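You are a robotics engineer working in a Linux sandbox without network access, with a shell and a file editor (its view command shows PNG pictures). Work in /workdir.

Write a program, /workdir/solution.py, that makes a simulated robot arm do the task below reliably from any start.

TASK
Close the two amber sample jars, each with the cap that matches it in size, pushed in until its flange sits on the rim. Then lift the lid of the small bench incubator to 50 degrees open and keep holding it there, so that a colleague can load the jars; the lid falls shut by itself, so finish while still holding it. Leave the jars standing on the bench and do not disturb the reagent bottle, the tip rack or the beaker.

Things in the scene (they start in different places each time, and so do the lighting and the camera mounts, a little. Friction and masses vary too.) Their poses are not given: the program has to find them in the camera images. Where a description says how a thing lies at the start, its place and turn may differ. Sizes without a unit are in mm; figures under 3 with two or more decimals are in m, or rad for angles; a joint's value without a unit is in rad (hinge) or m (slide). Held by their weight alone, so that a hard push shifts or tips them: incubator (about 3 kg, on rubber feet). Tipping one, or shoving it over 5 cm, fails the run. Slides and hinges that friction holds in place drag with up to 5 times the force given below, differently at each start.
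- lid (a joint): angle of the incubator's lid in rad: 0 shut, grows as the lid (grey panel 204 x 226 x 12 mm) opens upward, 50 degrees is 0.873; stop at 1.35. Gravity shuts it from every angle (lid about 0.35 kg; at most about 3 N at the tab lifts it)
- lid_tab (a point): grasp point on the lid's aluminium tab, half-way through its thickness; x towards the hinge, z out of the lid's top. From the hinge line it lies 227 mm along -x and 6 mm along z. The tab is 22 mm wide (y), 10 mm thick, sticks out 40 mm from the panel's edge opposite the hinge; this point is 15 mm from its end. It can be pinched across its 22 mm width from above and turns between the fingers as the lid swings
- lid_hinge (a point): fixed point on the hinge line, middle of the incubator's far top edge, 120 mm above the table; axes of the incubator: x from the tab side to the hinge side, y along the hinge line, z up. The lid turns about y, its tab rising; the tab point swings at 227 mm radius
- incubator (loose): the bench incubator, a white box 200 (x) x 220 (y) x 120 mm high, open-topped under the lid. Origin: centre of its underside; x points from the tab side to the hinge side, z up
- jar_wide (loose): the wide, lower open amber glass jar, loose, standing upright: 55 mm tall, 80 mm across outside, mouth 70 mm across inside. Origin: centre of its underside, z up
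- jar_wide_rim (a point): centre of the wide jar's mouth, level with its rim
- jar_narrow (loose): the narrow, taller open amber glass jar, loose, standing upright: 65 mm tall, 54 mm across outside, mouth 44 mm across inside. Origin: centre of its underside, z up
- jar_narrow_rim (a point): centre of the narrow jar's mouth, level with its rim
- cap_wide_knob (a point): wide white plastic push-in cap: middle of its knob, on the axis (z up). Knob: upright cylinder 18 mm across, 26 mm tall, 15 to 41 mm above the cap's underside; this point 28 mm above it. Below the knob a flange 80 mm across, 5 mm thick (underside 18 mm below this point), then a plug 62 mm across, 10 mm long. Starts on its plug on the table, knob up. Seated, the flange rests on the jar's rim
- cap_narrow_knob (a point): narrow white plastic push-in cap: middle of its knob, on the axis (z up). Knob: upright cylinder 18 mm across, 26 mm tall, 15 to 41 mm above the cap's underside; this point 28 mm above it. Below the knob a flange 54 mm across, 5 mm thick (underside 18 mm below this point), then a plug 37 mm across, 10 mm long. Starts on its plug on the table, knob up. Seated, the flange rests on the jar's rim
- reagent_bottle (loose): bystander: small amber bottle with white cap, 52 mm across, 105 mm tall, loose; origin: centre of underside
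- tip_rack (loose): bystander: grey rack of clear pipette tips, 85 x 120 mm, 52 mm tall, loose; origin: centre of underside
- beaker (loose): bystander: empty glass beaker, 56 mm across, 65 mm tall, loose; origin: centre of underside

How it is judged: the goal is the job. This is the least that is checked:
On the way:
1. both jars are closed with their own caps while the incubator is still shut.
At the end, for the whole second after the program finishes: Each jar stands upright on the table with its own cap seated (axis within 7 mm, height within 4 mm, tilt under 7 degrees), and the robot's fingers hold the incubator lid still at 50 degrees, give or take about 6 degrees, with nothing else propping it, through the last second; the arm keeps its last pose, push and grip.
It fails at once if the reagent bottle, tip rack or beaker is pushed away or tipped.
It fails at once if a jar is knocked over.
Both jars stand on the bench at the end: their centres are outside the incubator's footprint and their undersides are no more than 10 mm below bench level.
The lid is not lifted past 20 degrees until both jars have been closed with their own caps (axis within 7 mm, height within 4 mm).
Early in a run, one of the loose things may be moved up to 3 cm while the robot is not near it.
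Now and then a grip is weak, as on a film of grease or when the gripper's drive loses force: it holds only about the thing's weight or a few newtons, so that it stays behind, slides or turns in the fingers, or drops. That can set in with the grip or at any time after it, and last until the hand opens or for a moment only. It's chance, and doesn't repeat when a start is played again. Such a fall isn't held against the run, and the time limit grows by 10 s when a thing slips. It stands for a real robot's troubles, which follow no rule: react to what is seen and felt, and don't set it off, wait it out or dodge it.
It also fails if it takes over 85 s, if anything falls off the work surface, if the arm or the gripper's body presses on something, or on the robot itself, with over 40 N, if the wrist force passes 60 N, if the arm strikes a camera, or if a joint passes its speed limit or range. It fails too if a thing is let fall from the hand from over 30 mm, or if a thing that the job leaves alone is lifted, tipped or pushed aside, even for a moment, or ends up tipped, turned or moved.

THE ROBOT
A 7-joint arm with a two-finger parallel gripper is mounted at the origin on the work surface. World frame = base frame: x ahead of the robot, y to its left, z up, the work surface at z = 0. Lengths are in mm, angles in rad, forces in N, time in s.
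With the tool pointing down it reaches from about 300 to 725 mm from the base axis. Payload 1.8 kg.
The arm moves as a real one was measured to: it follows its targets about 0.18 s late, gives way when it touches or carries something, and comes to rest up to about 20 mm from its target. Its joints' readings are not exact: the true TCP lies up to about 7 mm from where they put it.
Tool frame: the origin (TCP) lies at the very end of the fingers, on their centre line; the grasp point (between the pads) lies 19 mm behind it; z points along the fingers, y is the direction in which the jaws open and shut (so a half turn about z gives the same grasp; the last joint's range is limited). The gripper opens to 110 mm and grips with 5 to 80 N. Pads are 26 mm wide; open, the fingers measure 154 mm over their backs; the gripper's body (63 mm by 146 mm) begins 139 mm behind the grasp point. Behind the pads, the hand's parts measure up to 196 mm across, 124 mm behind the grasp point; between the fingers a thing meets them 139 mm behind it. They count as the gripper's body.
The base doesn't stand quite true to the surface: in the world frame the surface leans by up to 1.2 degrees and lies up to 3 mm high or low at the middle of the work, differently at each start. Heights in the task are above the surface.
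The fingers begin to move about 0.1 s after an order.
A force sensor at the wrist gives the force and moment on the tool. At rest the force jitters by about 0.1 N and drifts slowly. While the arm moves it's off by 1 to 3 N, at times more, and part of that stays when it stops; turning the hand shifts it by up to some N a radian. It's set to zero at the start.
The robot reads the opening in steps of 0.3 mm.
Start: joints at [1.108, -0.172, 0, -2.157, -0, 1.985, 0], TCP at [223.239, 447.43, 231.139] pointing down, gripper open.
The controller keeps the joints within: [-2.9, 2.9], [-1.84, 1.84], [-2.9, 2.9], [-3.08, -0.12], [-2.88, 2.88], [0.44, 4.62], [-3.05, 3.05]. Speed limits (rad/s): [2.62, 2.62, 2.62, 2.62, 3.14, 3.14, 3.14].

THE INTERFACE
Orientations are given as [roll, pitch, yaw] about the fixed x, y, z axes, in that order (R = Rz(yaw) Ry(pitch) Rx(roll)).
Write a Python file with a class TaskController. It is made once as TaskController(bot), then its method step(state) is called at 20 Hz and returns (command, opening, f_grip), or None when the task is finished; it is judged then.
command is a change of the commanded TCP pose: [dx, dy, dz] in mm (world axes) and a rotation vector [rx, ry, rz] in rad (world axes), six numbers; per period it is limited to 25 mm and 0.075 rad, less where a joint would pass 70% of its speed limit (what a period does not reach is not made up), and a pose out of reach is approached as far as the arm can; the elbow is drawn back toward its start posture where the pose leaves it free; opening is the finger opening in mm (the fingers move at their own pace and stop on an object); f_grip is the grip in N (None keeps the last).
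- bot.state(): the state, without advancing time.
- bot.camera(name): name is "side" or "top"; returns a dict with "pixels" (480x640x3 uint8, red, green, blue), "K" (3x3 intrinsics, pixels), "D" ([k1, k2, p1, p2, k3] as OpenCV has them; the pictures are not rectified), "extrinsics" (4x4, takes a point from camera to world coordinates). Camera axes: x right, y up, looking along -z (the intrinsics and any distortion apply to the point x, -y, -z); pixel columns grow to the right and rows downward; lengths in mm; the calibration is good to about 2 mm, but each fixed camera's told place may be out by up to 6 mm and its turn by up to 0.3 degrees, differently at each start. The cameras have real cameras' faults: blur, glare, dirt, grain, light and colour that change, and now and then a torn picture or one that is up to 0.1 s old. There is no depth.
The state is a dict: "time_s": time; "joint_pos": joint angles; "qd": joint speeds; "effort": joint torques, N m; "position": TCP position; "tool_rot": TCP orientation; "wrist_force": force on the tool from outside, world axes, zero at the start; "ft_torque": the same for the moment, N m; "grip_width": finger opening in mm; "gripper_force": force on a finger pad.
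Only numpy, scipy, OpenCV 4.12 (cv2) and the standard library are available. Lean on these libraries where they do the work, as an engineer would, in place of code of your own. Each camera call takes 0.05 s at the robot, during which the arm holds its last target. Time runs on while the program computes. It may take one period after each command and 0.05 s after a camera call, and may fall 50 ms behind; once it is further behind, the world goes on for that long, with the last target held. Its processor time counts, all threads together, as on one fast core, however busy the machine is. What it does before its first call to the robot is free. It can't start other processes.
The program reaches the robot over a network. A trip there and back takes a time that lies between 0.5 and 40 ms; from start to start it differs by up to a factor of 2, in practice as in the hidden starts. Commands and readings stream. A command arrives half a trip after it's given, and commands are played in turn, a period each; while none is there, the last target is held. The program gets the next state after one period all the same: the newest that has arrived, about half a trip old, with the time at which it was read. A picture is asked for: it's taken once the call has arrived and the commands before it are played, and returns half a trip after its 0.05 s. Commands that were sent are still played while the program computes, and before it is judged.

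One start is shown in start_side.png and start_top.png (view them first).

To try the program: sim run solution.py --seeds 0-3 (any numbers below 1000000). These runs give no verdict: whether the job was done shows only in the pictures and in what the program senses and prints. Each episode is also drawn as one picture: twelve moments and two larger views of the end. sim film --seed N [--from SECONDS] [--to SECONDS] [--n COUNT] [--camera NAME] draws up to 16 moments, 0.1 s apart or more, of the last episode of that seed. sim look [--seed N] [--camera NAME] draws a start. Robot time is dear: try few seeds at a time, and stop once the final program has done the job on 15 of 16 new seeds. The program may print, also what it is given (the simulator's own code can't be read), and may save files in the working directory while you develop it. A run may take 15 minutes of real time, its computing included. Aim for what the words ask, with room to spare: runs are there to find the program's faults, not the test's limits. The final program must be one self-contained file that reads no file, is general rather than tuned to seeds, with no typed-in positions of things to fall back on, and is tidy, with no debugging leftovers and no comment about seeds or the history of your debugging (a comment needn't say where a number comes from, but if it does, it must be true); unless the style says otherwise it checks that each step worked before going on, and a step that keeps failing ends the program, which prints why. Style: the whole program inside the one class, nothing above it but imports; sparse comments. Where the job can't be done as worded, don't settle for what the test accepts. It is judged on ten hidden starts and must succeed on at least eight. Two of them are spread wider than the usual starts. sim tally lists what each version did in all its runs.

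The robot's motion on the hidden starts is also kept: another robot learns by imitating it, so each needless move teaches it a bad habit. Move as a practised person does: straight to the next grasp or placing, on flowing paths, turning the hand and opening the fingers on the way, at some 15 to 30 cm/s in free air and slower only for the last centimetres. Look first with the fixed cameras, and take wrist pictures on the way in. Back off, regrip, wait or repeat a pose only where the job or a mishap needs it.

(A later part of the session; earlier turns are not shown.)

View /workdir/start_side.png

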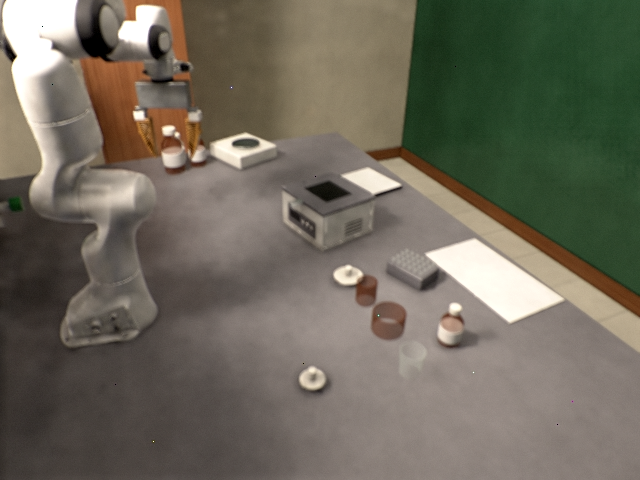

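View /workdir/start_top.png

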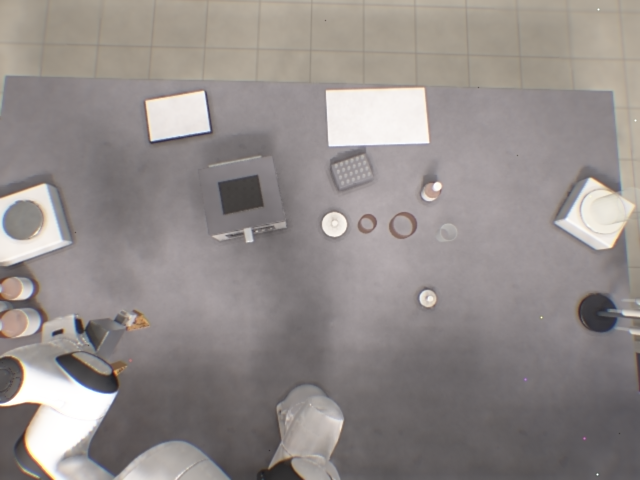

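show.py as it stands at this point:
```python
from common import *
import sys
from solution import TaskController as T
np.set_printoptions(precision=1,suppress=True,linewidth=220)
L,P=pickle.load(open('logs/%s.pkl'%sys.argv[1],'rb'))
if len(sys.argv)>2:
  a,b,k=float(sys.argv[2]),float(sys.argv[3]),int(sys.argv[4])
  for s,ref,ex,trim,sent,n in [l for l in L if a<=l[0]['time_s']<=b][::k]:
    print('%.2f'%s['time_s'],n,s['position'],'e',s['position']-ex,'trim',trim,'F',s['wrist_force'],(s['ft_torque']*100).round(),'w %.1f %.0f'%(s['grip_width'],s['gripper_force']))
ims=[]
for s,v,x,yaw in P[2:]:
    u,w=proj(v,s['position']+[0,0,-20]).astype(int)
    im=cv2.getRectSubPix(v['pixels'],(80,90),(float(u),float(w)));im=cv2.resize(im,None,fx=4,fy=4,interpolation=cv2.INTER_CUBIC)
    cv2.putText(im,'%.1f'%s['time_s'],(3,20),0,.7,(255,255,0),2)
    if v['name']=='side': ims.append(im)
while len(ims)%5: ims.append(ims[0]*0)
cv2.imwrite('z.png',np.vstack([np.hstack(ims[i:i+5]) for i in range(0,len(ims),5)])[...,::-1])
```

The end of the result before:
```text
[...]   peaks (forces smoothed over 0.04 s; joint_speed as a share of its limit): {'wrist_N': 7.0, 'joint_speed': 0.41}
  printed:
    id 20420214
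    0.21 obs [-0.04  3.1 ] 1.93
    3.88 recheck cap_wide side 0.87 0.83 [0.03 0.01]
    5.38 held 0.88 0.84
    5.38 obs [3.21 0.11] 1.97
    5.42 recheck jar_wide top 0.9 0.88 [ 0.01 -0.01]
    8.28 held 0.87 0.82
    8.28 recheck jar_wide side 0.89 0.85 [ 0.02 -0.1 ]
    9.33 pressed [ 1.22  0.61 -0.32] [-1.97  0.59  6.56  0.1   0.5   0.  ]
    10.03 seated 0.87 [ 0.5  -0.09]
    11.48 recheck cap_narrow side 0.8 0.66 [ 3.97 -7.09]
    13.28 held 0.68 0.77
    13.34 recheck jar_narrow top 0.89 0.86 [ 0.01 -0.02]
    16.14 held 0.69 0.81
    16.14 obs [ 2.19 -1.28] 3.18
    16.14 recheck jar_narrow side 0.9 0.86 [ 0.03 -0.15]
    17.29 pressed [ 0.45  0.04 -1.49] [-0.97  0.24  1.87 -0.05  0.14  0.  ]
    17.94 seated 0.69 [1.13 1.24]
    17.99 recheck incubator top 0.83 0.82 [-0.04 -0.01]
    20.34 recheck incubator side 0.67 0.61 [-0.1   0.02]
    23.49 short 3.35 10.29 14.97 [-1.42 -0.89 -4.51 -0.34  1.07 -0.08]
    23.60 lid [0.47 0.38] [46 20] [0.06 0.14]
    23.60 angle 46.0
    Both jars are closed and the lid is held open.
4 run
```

```bash
cd /workdir; sed -i "s/np.hstack(ims\[i:i+5\])/np.hstack(ims[i:i+5])/" show.py;  python3 show.py 20420214; cp z.png z2.png; python3 show.py 20420348 3.5 12.8 2; grep -A45 "^seed 3:" last.txt | head -30
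```

View /workdir/z.png

View /workdir/z2.png

```text
3.50 close_jar.pick.travel.play [519.4 -53.3 164. ] e [ 0.4 -0.7 -0.2] trim [ 2.2 -2.1  0.9] F [-0.4 -1.1 -0.1] [-9. -4.  1.] w 42.1 0
3.65 close_jar.pick.descend.play [528.6 -69.5 161.5] e [ 0.6 -1.9 -0.7] trim [ 2.1 -1.9  1. ] F [ 0.7 -1.1  0.1] [-10.  -4.   0.] w 42.1 0
3.75 close_jar.pick.descend.play [532.6 -76.1 160.4] e [ 2.  -4.2 -1.1] trim [ 1.9 -1.5  1.1] F [ 0.1 -0.5  0.1] [-12.  -4.  -1.] w 42.1 0
3.85 close_jar.pick.descend.play [534.6 -78.9 158.6] e [ 1.4 -2.5 -0.1] trim [ 1.7 -1.1  1.2] F [-0.2 -0.7  0.5] [-8. -1.  0.] w 42.1 0
3.95 close_jar.pick.descend.play [536.3 -79.3 153.3] e [ 1.5 -0.3  2.1] trim [ 1.5 -1.   1. ] F [ 0.3 -0.   1.6] [-5. -1.  1.] w 42.1 0
4.05 close_jar.pick.descend.play [537.3 -78.6 140.8] e [2.  1.4 2.8] trim [ 1.3 -1.1  0.6] F [ 0.1 -0.5  1.9] [-2. -3. -1.] w 42.1 0
4.15 close_jar.pick.descend.play [536.4 -78.5 121.1] e [0.8 1.9 1. ] trim [ 1.2 -1.3  0.5] F [ 0.8 -0.2 -0.4] [-1.  0.  1.] w 42.1 0
4.25 close_jar.pick.descend [534.7 -79.4  98.2] e [-0.9  1.1 -1.3] trim [ 1.2 -1.5  0.5] F [ 0.5 -1.2 -0.3] [-4.  4. -1.] w 42.1 0
4.35 close_jar.pick.descend [533.5 -80.7  76.1] e [-2.2 -0.1 -2.6] trim [ 1.5 -1.5  0.8] F [-0.1 -1.5 -1.5] [-4.  3. -1.] w 42.1 0
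4.45 close_jar.pick.descend [533.3 -81.4  57.4] e [-2.4 -0.9 -2.4] trim [ 1.8 -1.4  1.1] F [-1.1 -0.2 -0.1] [-4.  2. -0.] w 42.1 0
4.55 close_jar.pick.descend [533.9 -81.4  43.1] e [-1.8 -0.9 -1.6] trim [ 2.  -1.3  1.4] F [-0.1  1.  -0.9] [-5. -0. -1.] w 42.1 0
4.65 close_jar.pick.descend [534.7 -81.   34. ] e [-1.  -0.4 -0.7] trim [ 2.1 -1.2  1.5] F [-0.   0.2 -0.7] [-2.  1.  0.] w 42.1 0
4.75 close_jar.pick.descend [535.5 -80.6  29. ] e [-0.2 -0.   0.5] trim [ 2.2 -1.2  1.4] F [ 0.2  0.1 -0.7] [-2. -1.  0.] w 42.1 0
4.85 close_jar.pick.descend [535.9 -80.5  25.6] e [0.2 0.1 1. ] trim [ 2.2 -1.2  1.3] F [-0.2  0.6 -1.1] [-2. -1.  0.] w 42.1 0
4.95 close_jar.pick.grip [535.7 -80.6  23.4] e [ 0.  -0.   0.6] trim [ 2.2 -1.2  1.3] F [-0.7 -0.  -0.6] [-3.  0.  1.] w 42.1 0
5.05 close_jar.pick.grip [535.4 -80.7  22.1] e [-0.3 -0.2  0.1] trim [ 2.2 -1.2  1.3] F [ 0.  -0.4 -0.7] [-6.  1. -1.] w 33.0 0
5.15 close_jar.pick.grip [535.7 -80.5  21.7] e [ 0.   0.1 -0. ] trim [ 2.2 -1.2  1.3] F [-0.9 -0.2  4.3] [-6. 38. -1.] w 14.9 25
5.36 close_jar.travel.play [535.8 -80.5  21.7] e [0.1 0.1 0.1] trim [ 2.2 -1.2  1.3] F [-0.9 -0.   3.1] [-7. 31. -0.] w 14.9 25
5.46 close_jar.travel.play [535.8 -80.5  21.7] e [ 0.1  0.1 -0. ] trim [ 2.2 -1.3  1.3] F [-0.7 -0.2  2.3] [-10.  24.   0.] w 14.9 25
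5.56 close_jar.travel.play [536.2 -80.3  22.4] e [ 0.5  0.2 -1.4] trim [ 2.1 -1.3  1.4] F [ 0.4 -0.3 -1.7] [-6.  3. -1.] w 14.9 25
5.66 close_jar.travel.play [536.2 -79.4  26.8] e [ 0.5  1.1 -3.9] trim [ 2.  -1.4  1.8] F [-0.4 -0.1 -1.7] [-6.  3. -1.] w 14.9 25
5.76 close_jar.travel.play [536.2 -78.3  38.3] e [ 0.5  2.3 -4.8] trim [ 2.  -1.6  2.4] F [-0.2  0.1 -1.4] [-4.  2.  1.] w 14.9 25
5.86 close_jar.travel.play [537.5 -77.8  57.3] e [ 1.8  2.7 -3.2] trim [ 1.8 -1.9  2.8] F [-0.3 -0.1 -1.6] [-4. -0. -0.] w 14.9 25
5.96 close_jar.travel.play [538.8 -78.1  80.4] e [ 3.1  2.4 -0.3] trim [ 1.5 -2.2  3. ] F [ 0.7  0.2 -0.6] [-5. -3.  0.] w 14.9 25
6.06 close_jar.travel.play [539.2 -79.1 103.7] e [3.  1.9 2. ] trim [ 1.1 -2.5  2.8] F [-1.3 -1.1  0.6] [-2.  3.  1.] w 14.9 25
6.16 close_jar.travel.play [540.4 -82.  123.6] e [1.2 1.8 2.8] trim [ 0.9 -2.7  2.5] F [-1.4 -0.7  0.2] [ 4. 11. -0.] w 14.9 25
6.26 close_jar.travel.play [545.3 -88.6 138.5] e [-0.6  1.7  2.5] trim [ 0.9 -2.9  2.2] F [-1.4  2.6  0.4] [-1. 12. -0.] w 14.9 25
6.36 close_jar.travel.play [554.5 -99.4 148.1] e [-2.2  1.1  2.8] trim [ 1.1 -3.1  1.8] F [-1.   2.5 -0.2] [ 9. 16.  0.] w 13.6 27
6.46 close_jar.travel.play [ 568.7 -115.1  152. ] e [-2.2 -0.9  2.3] trim [ 1.4 -3.   1.5] F [-0.3 -0.5  0.1] [ 2. 10. -1.] w 16.6 3
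6.56 close_jar.travel.play [ 586.6 -132.1  152.6] e [-1.  -2.1  1. ] trim [ 1.6 -2.8  1.4] F [-0.4  0.6 -0.3] [-2.  4.  0.] w 12.6 25
6.66 close_jar.travel.play [ 605.8 -149.3  152.2] e [ 0.4 -2.3 -0.3] trim [ 1.6 -2.5  1.4] F [ 0.2  2.1 -1.8] [-4. -2. -0.] w 12.6 25
6.76 close_jar.settle.play [ 624.2 -165.6  152.1] e [ 1.3 -1.9 -0.8] trim [ 1.4 -2.3  1.5] F [ 1.5  1.1 -0.4] [-7. -5. -1.] w 12.6 25
6.86 close_jar.settle.play [ 640.4 -180.2  152.4] e [ 1.7 -1.5 -0.7] trim [ 1.2 -2.1  1.6] F [ 0.5  0.6 -1.5] [-7. -9. -1.] w 12.6 25
6.96 close_jar.settle.play [ 653.3 -192.3  151.6] e [ 1.9 -1.4  0.5] trim [ 1.  -1.9  1.5] F [0.9 0.3 0.3] [-12.  -9.   0.] w 12.6 25
7.06 close_jar.settle.play [ 662.  -200.7  145.8] e [ 1.8 -1.5  1.4] trim [ 0.8 -1.8  1.4] F [ 1.8 -1.2  1.1] [-19. -23.  -0.] w 12.6 25
7.16 close_jar.settle.play [ 663.7 -204.1  133.9] e [-1.  -0.6  0.6] trim [ 0.8 -1.6  1.3] F [-0.6 -0.8 -1.3] [-8.  9. -1.] w 12.6 25
7.26 close_jar.settle.play [ 665.6 -205.6  119.9] e [-1.  -0.4 -0.9] trim [ 1.  -1.6  1.3] F [ 0.4 -0.3 -1.3] [-8. -6. -0.] w 12.6 25
7.36 close_jar.settle [ 665.8 -206.   107.3] e [-1.4 -0.1 -3.1] trim [ 1.1 -1.6  1.6] F [-0.1 -0.4 -1.9] [-7. -3.  0.] w 12.6 25
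7.46 close_jar.settle [ 665.2 -205.9  100.6] e [-2.3  0.2 -4.1] trim [ 1.4 -1.6  2.1] F [-0.4 -0.1 -1.9] [-5.  1.  0.] w 12.6 25
7.61 close_jar.seat.play [ 666.1 -205.4  100. ] e [-1.5  0.7 -1.7] trim [ 1.6 -1.7  2.4] F [-0.3 -0.2 -0.6] [-3.  0. -2.] w 12.6 25
7.71 close_jar.seat.play [ 667.3 -205.3  100.9] e [-0.3  0.9 -0.3] trim [ 1.7 -1.8  2.5] F [-0.1 -0.2 -0.6] [-5.  1. -2.] w 12.6 25
7.81 close_jar.seat.play [ 668.4 -205.3  101.7] e [0.5 1.1 0.7] trim [ 1.6 -1.9  2.4] F [-0.4 -0.7 -0.4] [-5.  2. -0.] w 12.6 25
7.91 close_jar.seat.press [ 669.5 -205.4  101.6] e [0.8 1.5 0.7] trim [ 1.5 -2.1  2.4] F [-0.4 -0.2 -0.4] [-5.  1. -0.] w 12.6 25
8.01 close_jar.seat.press [ 670.4 -206.2  100.7] e [0.8 1.4 0. ] trim [ 1.4 -2.2  2.4] F [-0.1 -0.2 -0.5] [-7.  0. -0.] w 12.6 25
8.11 close_jar.seat.press [ 670.5 -206.9   99.1] e [ 0.3  1.1 -0.4] trim [ 1.4 -2.4  2.4] F [ 0.1 -0.5  0.1] [-8. -1. -1.] w 12.6 25
8.21 close_jar.seat.press [ 669.9 -207.2   96.6] e [-0.6  1.  -0.3] trim [ 1.4 -2.5  2.4] F [-1.  -0.5 -0.9] [-6.  5. -1.] w 12.6 25
8.31 close_jar.seat.press [ 670.4 -207.8   92.9] e [-0.2  0.4 -0.1] trim [ 1.5 -2.6  2.4] F [-0.5 -0.3  0.5] [-12.  12.   2.] w 12.6 25
8.41 close_jar.seat.press [ 669.9 -208.1   87.8] e [-0.7  0.1 -0.3] trim [ 1.5 -2.6  2.4] F [-0.2 -1.  -0.3] [-9.  2. -1.] w 12.6 25
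8.51 close_jar.seat.press.pause [ 669.9 -207.9   83.8] e [-0.7  0.4  0.7] trim [ 1.6 -2.6  2.4] F [-2.   0.3  5.5] [ 8. 64.  2.] w 12.6 25
8.61 close_jar.release [ 670.7 -208.    84.1] e [0.1 0.3 5.2] trim [ 1.6 -2.6  2.4] F [-1.1  0.2  4.4] [ 2. 42.  0.] w 12.6 25
8.71 close_jar.release [ 671.1 -208.1   84. ] e [0.5 0.2 7.2] trim [ 1.6 -2.6  2.4] F [-1.3  0.3  4.8] [ 6. 46.  1.] w 12.6 25
8.81 close_jar.play [ 671.2 -207.9   83.9] e [0.6 0.3 5.1] trim [ 1.5 -2.6  1.7] F [-0.1 -0.3 -0.2] [-7.  2. -1.] w 34.5 0
8.91 close_jar.play [ 671.5 -207.4   84.1] e [0.8 0.7 1.6] trim [ 1.4 -2.7  1.4] F [-0.2 -0.1 -0.7] [-5.  5.  0.] w 41.1 0
9.01 close_jar.play [ 671.7 -207.2   85. ] e [ 1.   0.9 -3.1] trim [ 1.3 -2.8  1.7] F [ 0.4 -0.3 -1.8] [-6.  1. -1.] w 41.8 0
9.11 close_jar.play [ 671.9 -207.3   91.7] e [ 1.2  0.8 -6.1] trim [ 1.2 -2.9  2.3] F [ 1.  -0.1 -2.5] [-6.  2. -0.] w 42.1 0
9.26 close_jar.pick.travel.play [ 672.6 -207.6  114.3] e [ 1.9  0.4 -3.2] trim [ 1.  -3.   2.9] F [-0.6  0.1 -0.6] [-8.  1. -1.] w 42.1 0
9.36 close_jar.pick.travel.play [ 673.2 -207.9  130.8] e [2.7 0.2 5.6] trim [ 0.7 -3.   2.5] F [-0.7 -0.   1.7] [-7. -1. -1.] w 42.1 0
9.46 close_jar.pick.travel.play [ 672.3 -208.3  141.1] e [ 3.9 -0.1  6.8] trim [ 0.3 -3.   1.6] F [ 0.2 -0.3  1.5] [-3. -3. -0.] w 42.1 0
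9.56 close_jar.pick.travel.play [ 665.2 -208.8  142.8] e [ 3.9 -0.3  3.5] trim [-0.3 -3.   1.1] F [ 1.3 -1.1  2.1] [ -3. -11.  -1.] w 42.1 0
9.66 close_jar.pick.travel.play [ 651.1 -210.2  138.7] e [ 2.7 -1.  -1.9] trim [-0.6 -2.9  1.2] F [ 0.5 -0.2  0. ] [ -6. -14.  -2.] w 42.1 0
9.76 close_jar.pick.travel.play [ 631.6 -212.5  135. ] e [ 1.2 -2.5 -4.8] trim [-0.8 -2.6  1.7] F [0.8 0.3 0.3] [-9. -7. -0.] w 42.1 0
9.86 close_jar.pick.travel.play [ 608.8 -214.   134.5] e [-0.6 -2.9 -3.7] trim [-0.8 -2.3  2.2] F [ 0.4 -1.  -0.4] [-12.   0.   0.] w 42.1 0
9.96 close_jar.pick.travel.play [ 586.1 -213.8  135.9] e [-1.6 -1.7 -0.3] trim [-0.6 -2.   2.3] F [-0.3 -1.4 -1.1] [-10.   7.  -0.] w 42.1 0
10.17 close_jar.pick.descend.play [ 549.4 -210.6  135.7] e [-10.3   2.8   2.1] trim [ 0.3 -2.3  2.1] F [-1.8  0.4 -0.7] [-8. 20. -1.] w 42.1 0
10.27 close_jar.pick.descend.play [ 541.3 -209.3  134.1] e [-10.5   4.5   1.2] trim [ 1.7 -2.8  1.9] F [-0.1 -0.5  0.2] [-0. 12.  1.] w 42.1 0
10.37 close_jar.pick.descend.play [ 537.6 -210.3  132.1] e [-2.3  3.9  0.2] trim [ 2.2 -3.3  1.8] F [-1.1  0.6 -0.5] [-2.  4. -0.] w 42.1 0
10.47 close_jar.pick.descend.play [ 534.2 -212.6  128.8] e [ 3.3  1.6 -0.5] trim [ 2.  -3.6  1.9] F [ 0.  -0.2  0.1] [-5. -5. -1.] w 42.1 0
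10.57 close_jar.pick.descend.play [ 528.3 -214.9  121.5] e [ 4.4 -0.8 -0.8] trim [ 1.5 -3.5  2. ] F [0.1 0.1 0.7] [-8.  1. -1.] w 42.1 0
10.67 close_jar.pick.descend.play [ 521.1 -215.8  109.2] e [ 1.8 -1.8 -0.9] trim [ 1.1 -3.3  2.1] F [-0.9 -0.6 -0.5] [-12.   6.   0.] w 42.1 0
10.77 close_jar.pick.descend [ 515.4 -214.9   94.3] e [-1.7 -1.   0.1] trim [ 1.3 -3.2  2.1] F [-1.3 -0.1 -0.9] [-6. 12. -0.] w 42.1 0
10.87 close_jar.pick.descend [ 513.6 -213.9   77.4] e [-2.7  0.1  0.8] trim [ 1.6 -3.2  2. ] F [-0.9 -0.  -0.7] [-3.  6. -1.] w 42.1 0
10.97 close_jar.pick.descend [ 514.  -213.4   60.3] e [-2.   0.5  0.7] trim [ 1.8 -3.2  1.9] F [-0.1 -0.1 -0.5] [-3.  1.  0.] w 42.1 0
11.07 close_jar.pick.descend [ 514.8 -213.4   45.3] e [-1.1  0.5 -0.3] trim [ 2.  -3.3  1.9] F [ 0.2  0.7 -1.8] [-2. -1. -0.] w 42.1 0
11.17 close_jar.pick.descend [ 515.2 -213.9   34.9] e [-0.7  0.1 -1.1] trim [ 2.1 -3.3  2. ] F [-0.3  0.2 -1.8] [-3. -0.  1.] w 42.1 0
11.27 close_jar.pick.descend [ 515.4 -214.6   29.3] e [-0.5 -0.6 -0.6] trim [ 2.2 -3.3  2.1] F [-0.5 -0.1 -1.3] [-5.  1.  1.] w 42.1 0
11.37 close_jar.pick.grip [ 515.6 -215.    26.5] e [-0.3 -1.1  0.3] trim [ 2.2 -3.2  2.1] F [ 0.1  0.1 -0.3] [-5.  0. -0.] w 42.1 0
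11.47 close_jar.pick.grip [ 515.7 -215.    25.2] e [-0.2 -1.1  0.9] trim [ 2.2 -3.2  2.1] F [-0.5 -0.1 -0.7] [-5.  1.  0.] w 42.1 0
11.57 close_jar.pick.grip [ 515.6 -214.9   24.6] e [-0.2 -0.9  1.1] trim [ 2.2 -3.2  2.1] F [-1.1  0.3 -0.8] [-18. -11.  -1.] w 16.1 4
11.67 close_jar.pick.grip [ 515.8 -214.9   24.6] e [-0.1 -1.   1.3] trim [ 2.2 -3.2  2.1] F [-0.6  0.   1. ] [-2. 15.  1.] w 12.6 25
11.77 recover_cap.pause [ 515.8 -214.9   24.6] e [-0.1 -1.   1.4] trim [ 2.2 -3.1  2. ] F [-0.7 -0.   1.2] [-0. 16.  0.] w 12.6 25
11.87 recover_cap.pause [ 515.8 -214.9   24.5] e [-0.1 -1.   1.4] trim [ 2.2 -3.   1.8] F [-0.  -0.1 -0.4] [-5.  2. -1.] w 21.9 0
11.97 recover_cap.play [ 515.8 -214.7   23.9] e [-0.  -0.8  0.8] trim [ 2.2 -2.9  1.7] F [-0.   0.1 -0.5] [-4.  0. -0.] w 39.3 0
12.07 recover_cap.play [ 515.6 -214.3   23.4] e [-0.2 -0.4 -0.7] trim [ 2.2 -2.8  1.7] F [-0.7 -0.  -0.6] [-0. 12. -0.] w 41.6 0
12.17 recover_cap.play [ 516.3 -214.2   25.2] e [ 0.4 -0.3 -3.6] trim [ 2.2 -2.8  2.1] F [-0.  -0.2 -1.4] [-8. -1. -0.] w 42.1 0
12.27 recover_cap.play [ 516.5 -213.4   34.2] e [ 0.6  0.5 -4.8] trim [ 2.1 -2.8  2.6] F [-0.6  0.4 -1.2] [-3.  5. -1.] w 42.1 0
12.37 recover_cap.play [ 518.  -213.    50.8] e [ 2.1  0.9 -2.5] trim [ 1.9 -2.9  3. ] F [-0.2  0.3 -1.5] [-3.  0. -2.] w 42.1 0
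12.47 recover_cap.play [ 519.4 -213.5   69.8] e [3.5 0.4 1.5] trim [ 1.6 -3.   3. ] F [-0.3 -0.1 -0.2] [-4. -1. -0.] w 42.1 0
12.62 close_jar.pick.travel.play [ 519.  -214.6   89. ] e [ 3.1 -0.7  5.9] trim [ 1.2 -2.9  2.4] F [ 0.5 -0.1  1.2] [-4.  0.  0.] w 42.1 0
12.72 close_jar.pick.travel.play [ 517.7 -215.5   91.7] e [ 1.8 -1.6  4.3] trim [ 0.9 -2.8  1.7] F [-0.2  0.2  0.5] [-6.  4. -1.] w 42.1 0
seed 3: ran (21.57 s, 0.54 s of it while the program computed)
  peaks (forces smoothed over 0.04 s; joint_speed as a share of its limit): {'wrist_N': 7.04, 'joint_speed': 0.38}
  printed:
    id 20420348
    0.21 find incubator 0.84 [546.1  223.72   0.  ]
    0.21 obs [-1.44  0.68] 0.15
    0.21 obs [-0.36 -1.85] 0.99
    0.21 find jar_wide 0.85 [ 543.75 -328.55    0.  ]
    0.21 obs [0.43 0.2 ] 0.05
    0.21 obs [1.33 1.26] 1.23
    0.21 find jar_narrow 0.86 [ 664.78 -204.55    0.  ]
    0.21 obs [-0.44 -0.04] 0.05
    0.21 obs [0.54 0.87] 1.61
    0.21 find cap_wide 0.89 [ 531.32 -210.81    0.  ]
    0.21 obs [-0.27 -0.16] 0.03
    0.21 obs [-0.23 -0.63] 1.2
    0.21 find cap_narrow 0.78 [534.55 -80.56   0.  ]
    0.21 obs [-0.04  0.36] 0.04
    0.21 obs [-0.13 -0.04] 0.38
    3.65 recheck cap_narrow side 0.57 0.56 [0.04 0.06]
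    5.25 obs [ 0.11 -6.1 ] 0.3
    5.31 held 0.8 0.53
    5.31 obs [1.75 0.01] 1.17
    5.36 recheck jar_narrow top 0.88 0.87 [0.01 0.  ]
    7.61 held 0.78 0.59
    7.61 obs [1.72 0.28] 2.28
    7.61 recheck jar_narrow side 0.82 0.79 [-0.01 -0.02]
    8.61 pressed [0.13 0.26 5.4 ] [-1.12  0.22  4.41  0.02  0.42  0.  ]
    8.61 obs [5.42] 2.7
    9.26 seated 0.51 [1.87 0.11]
```

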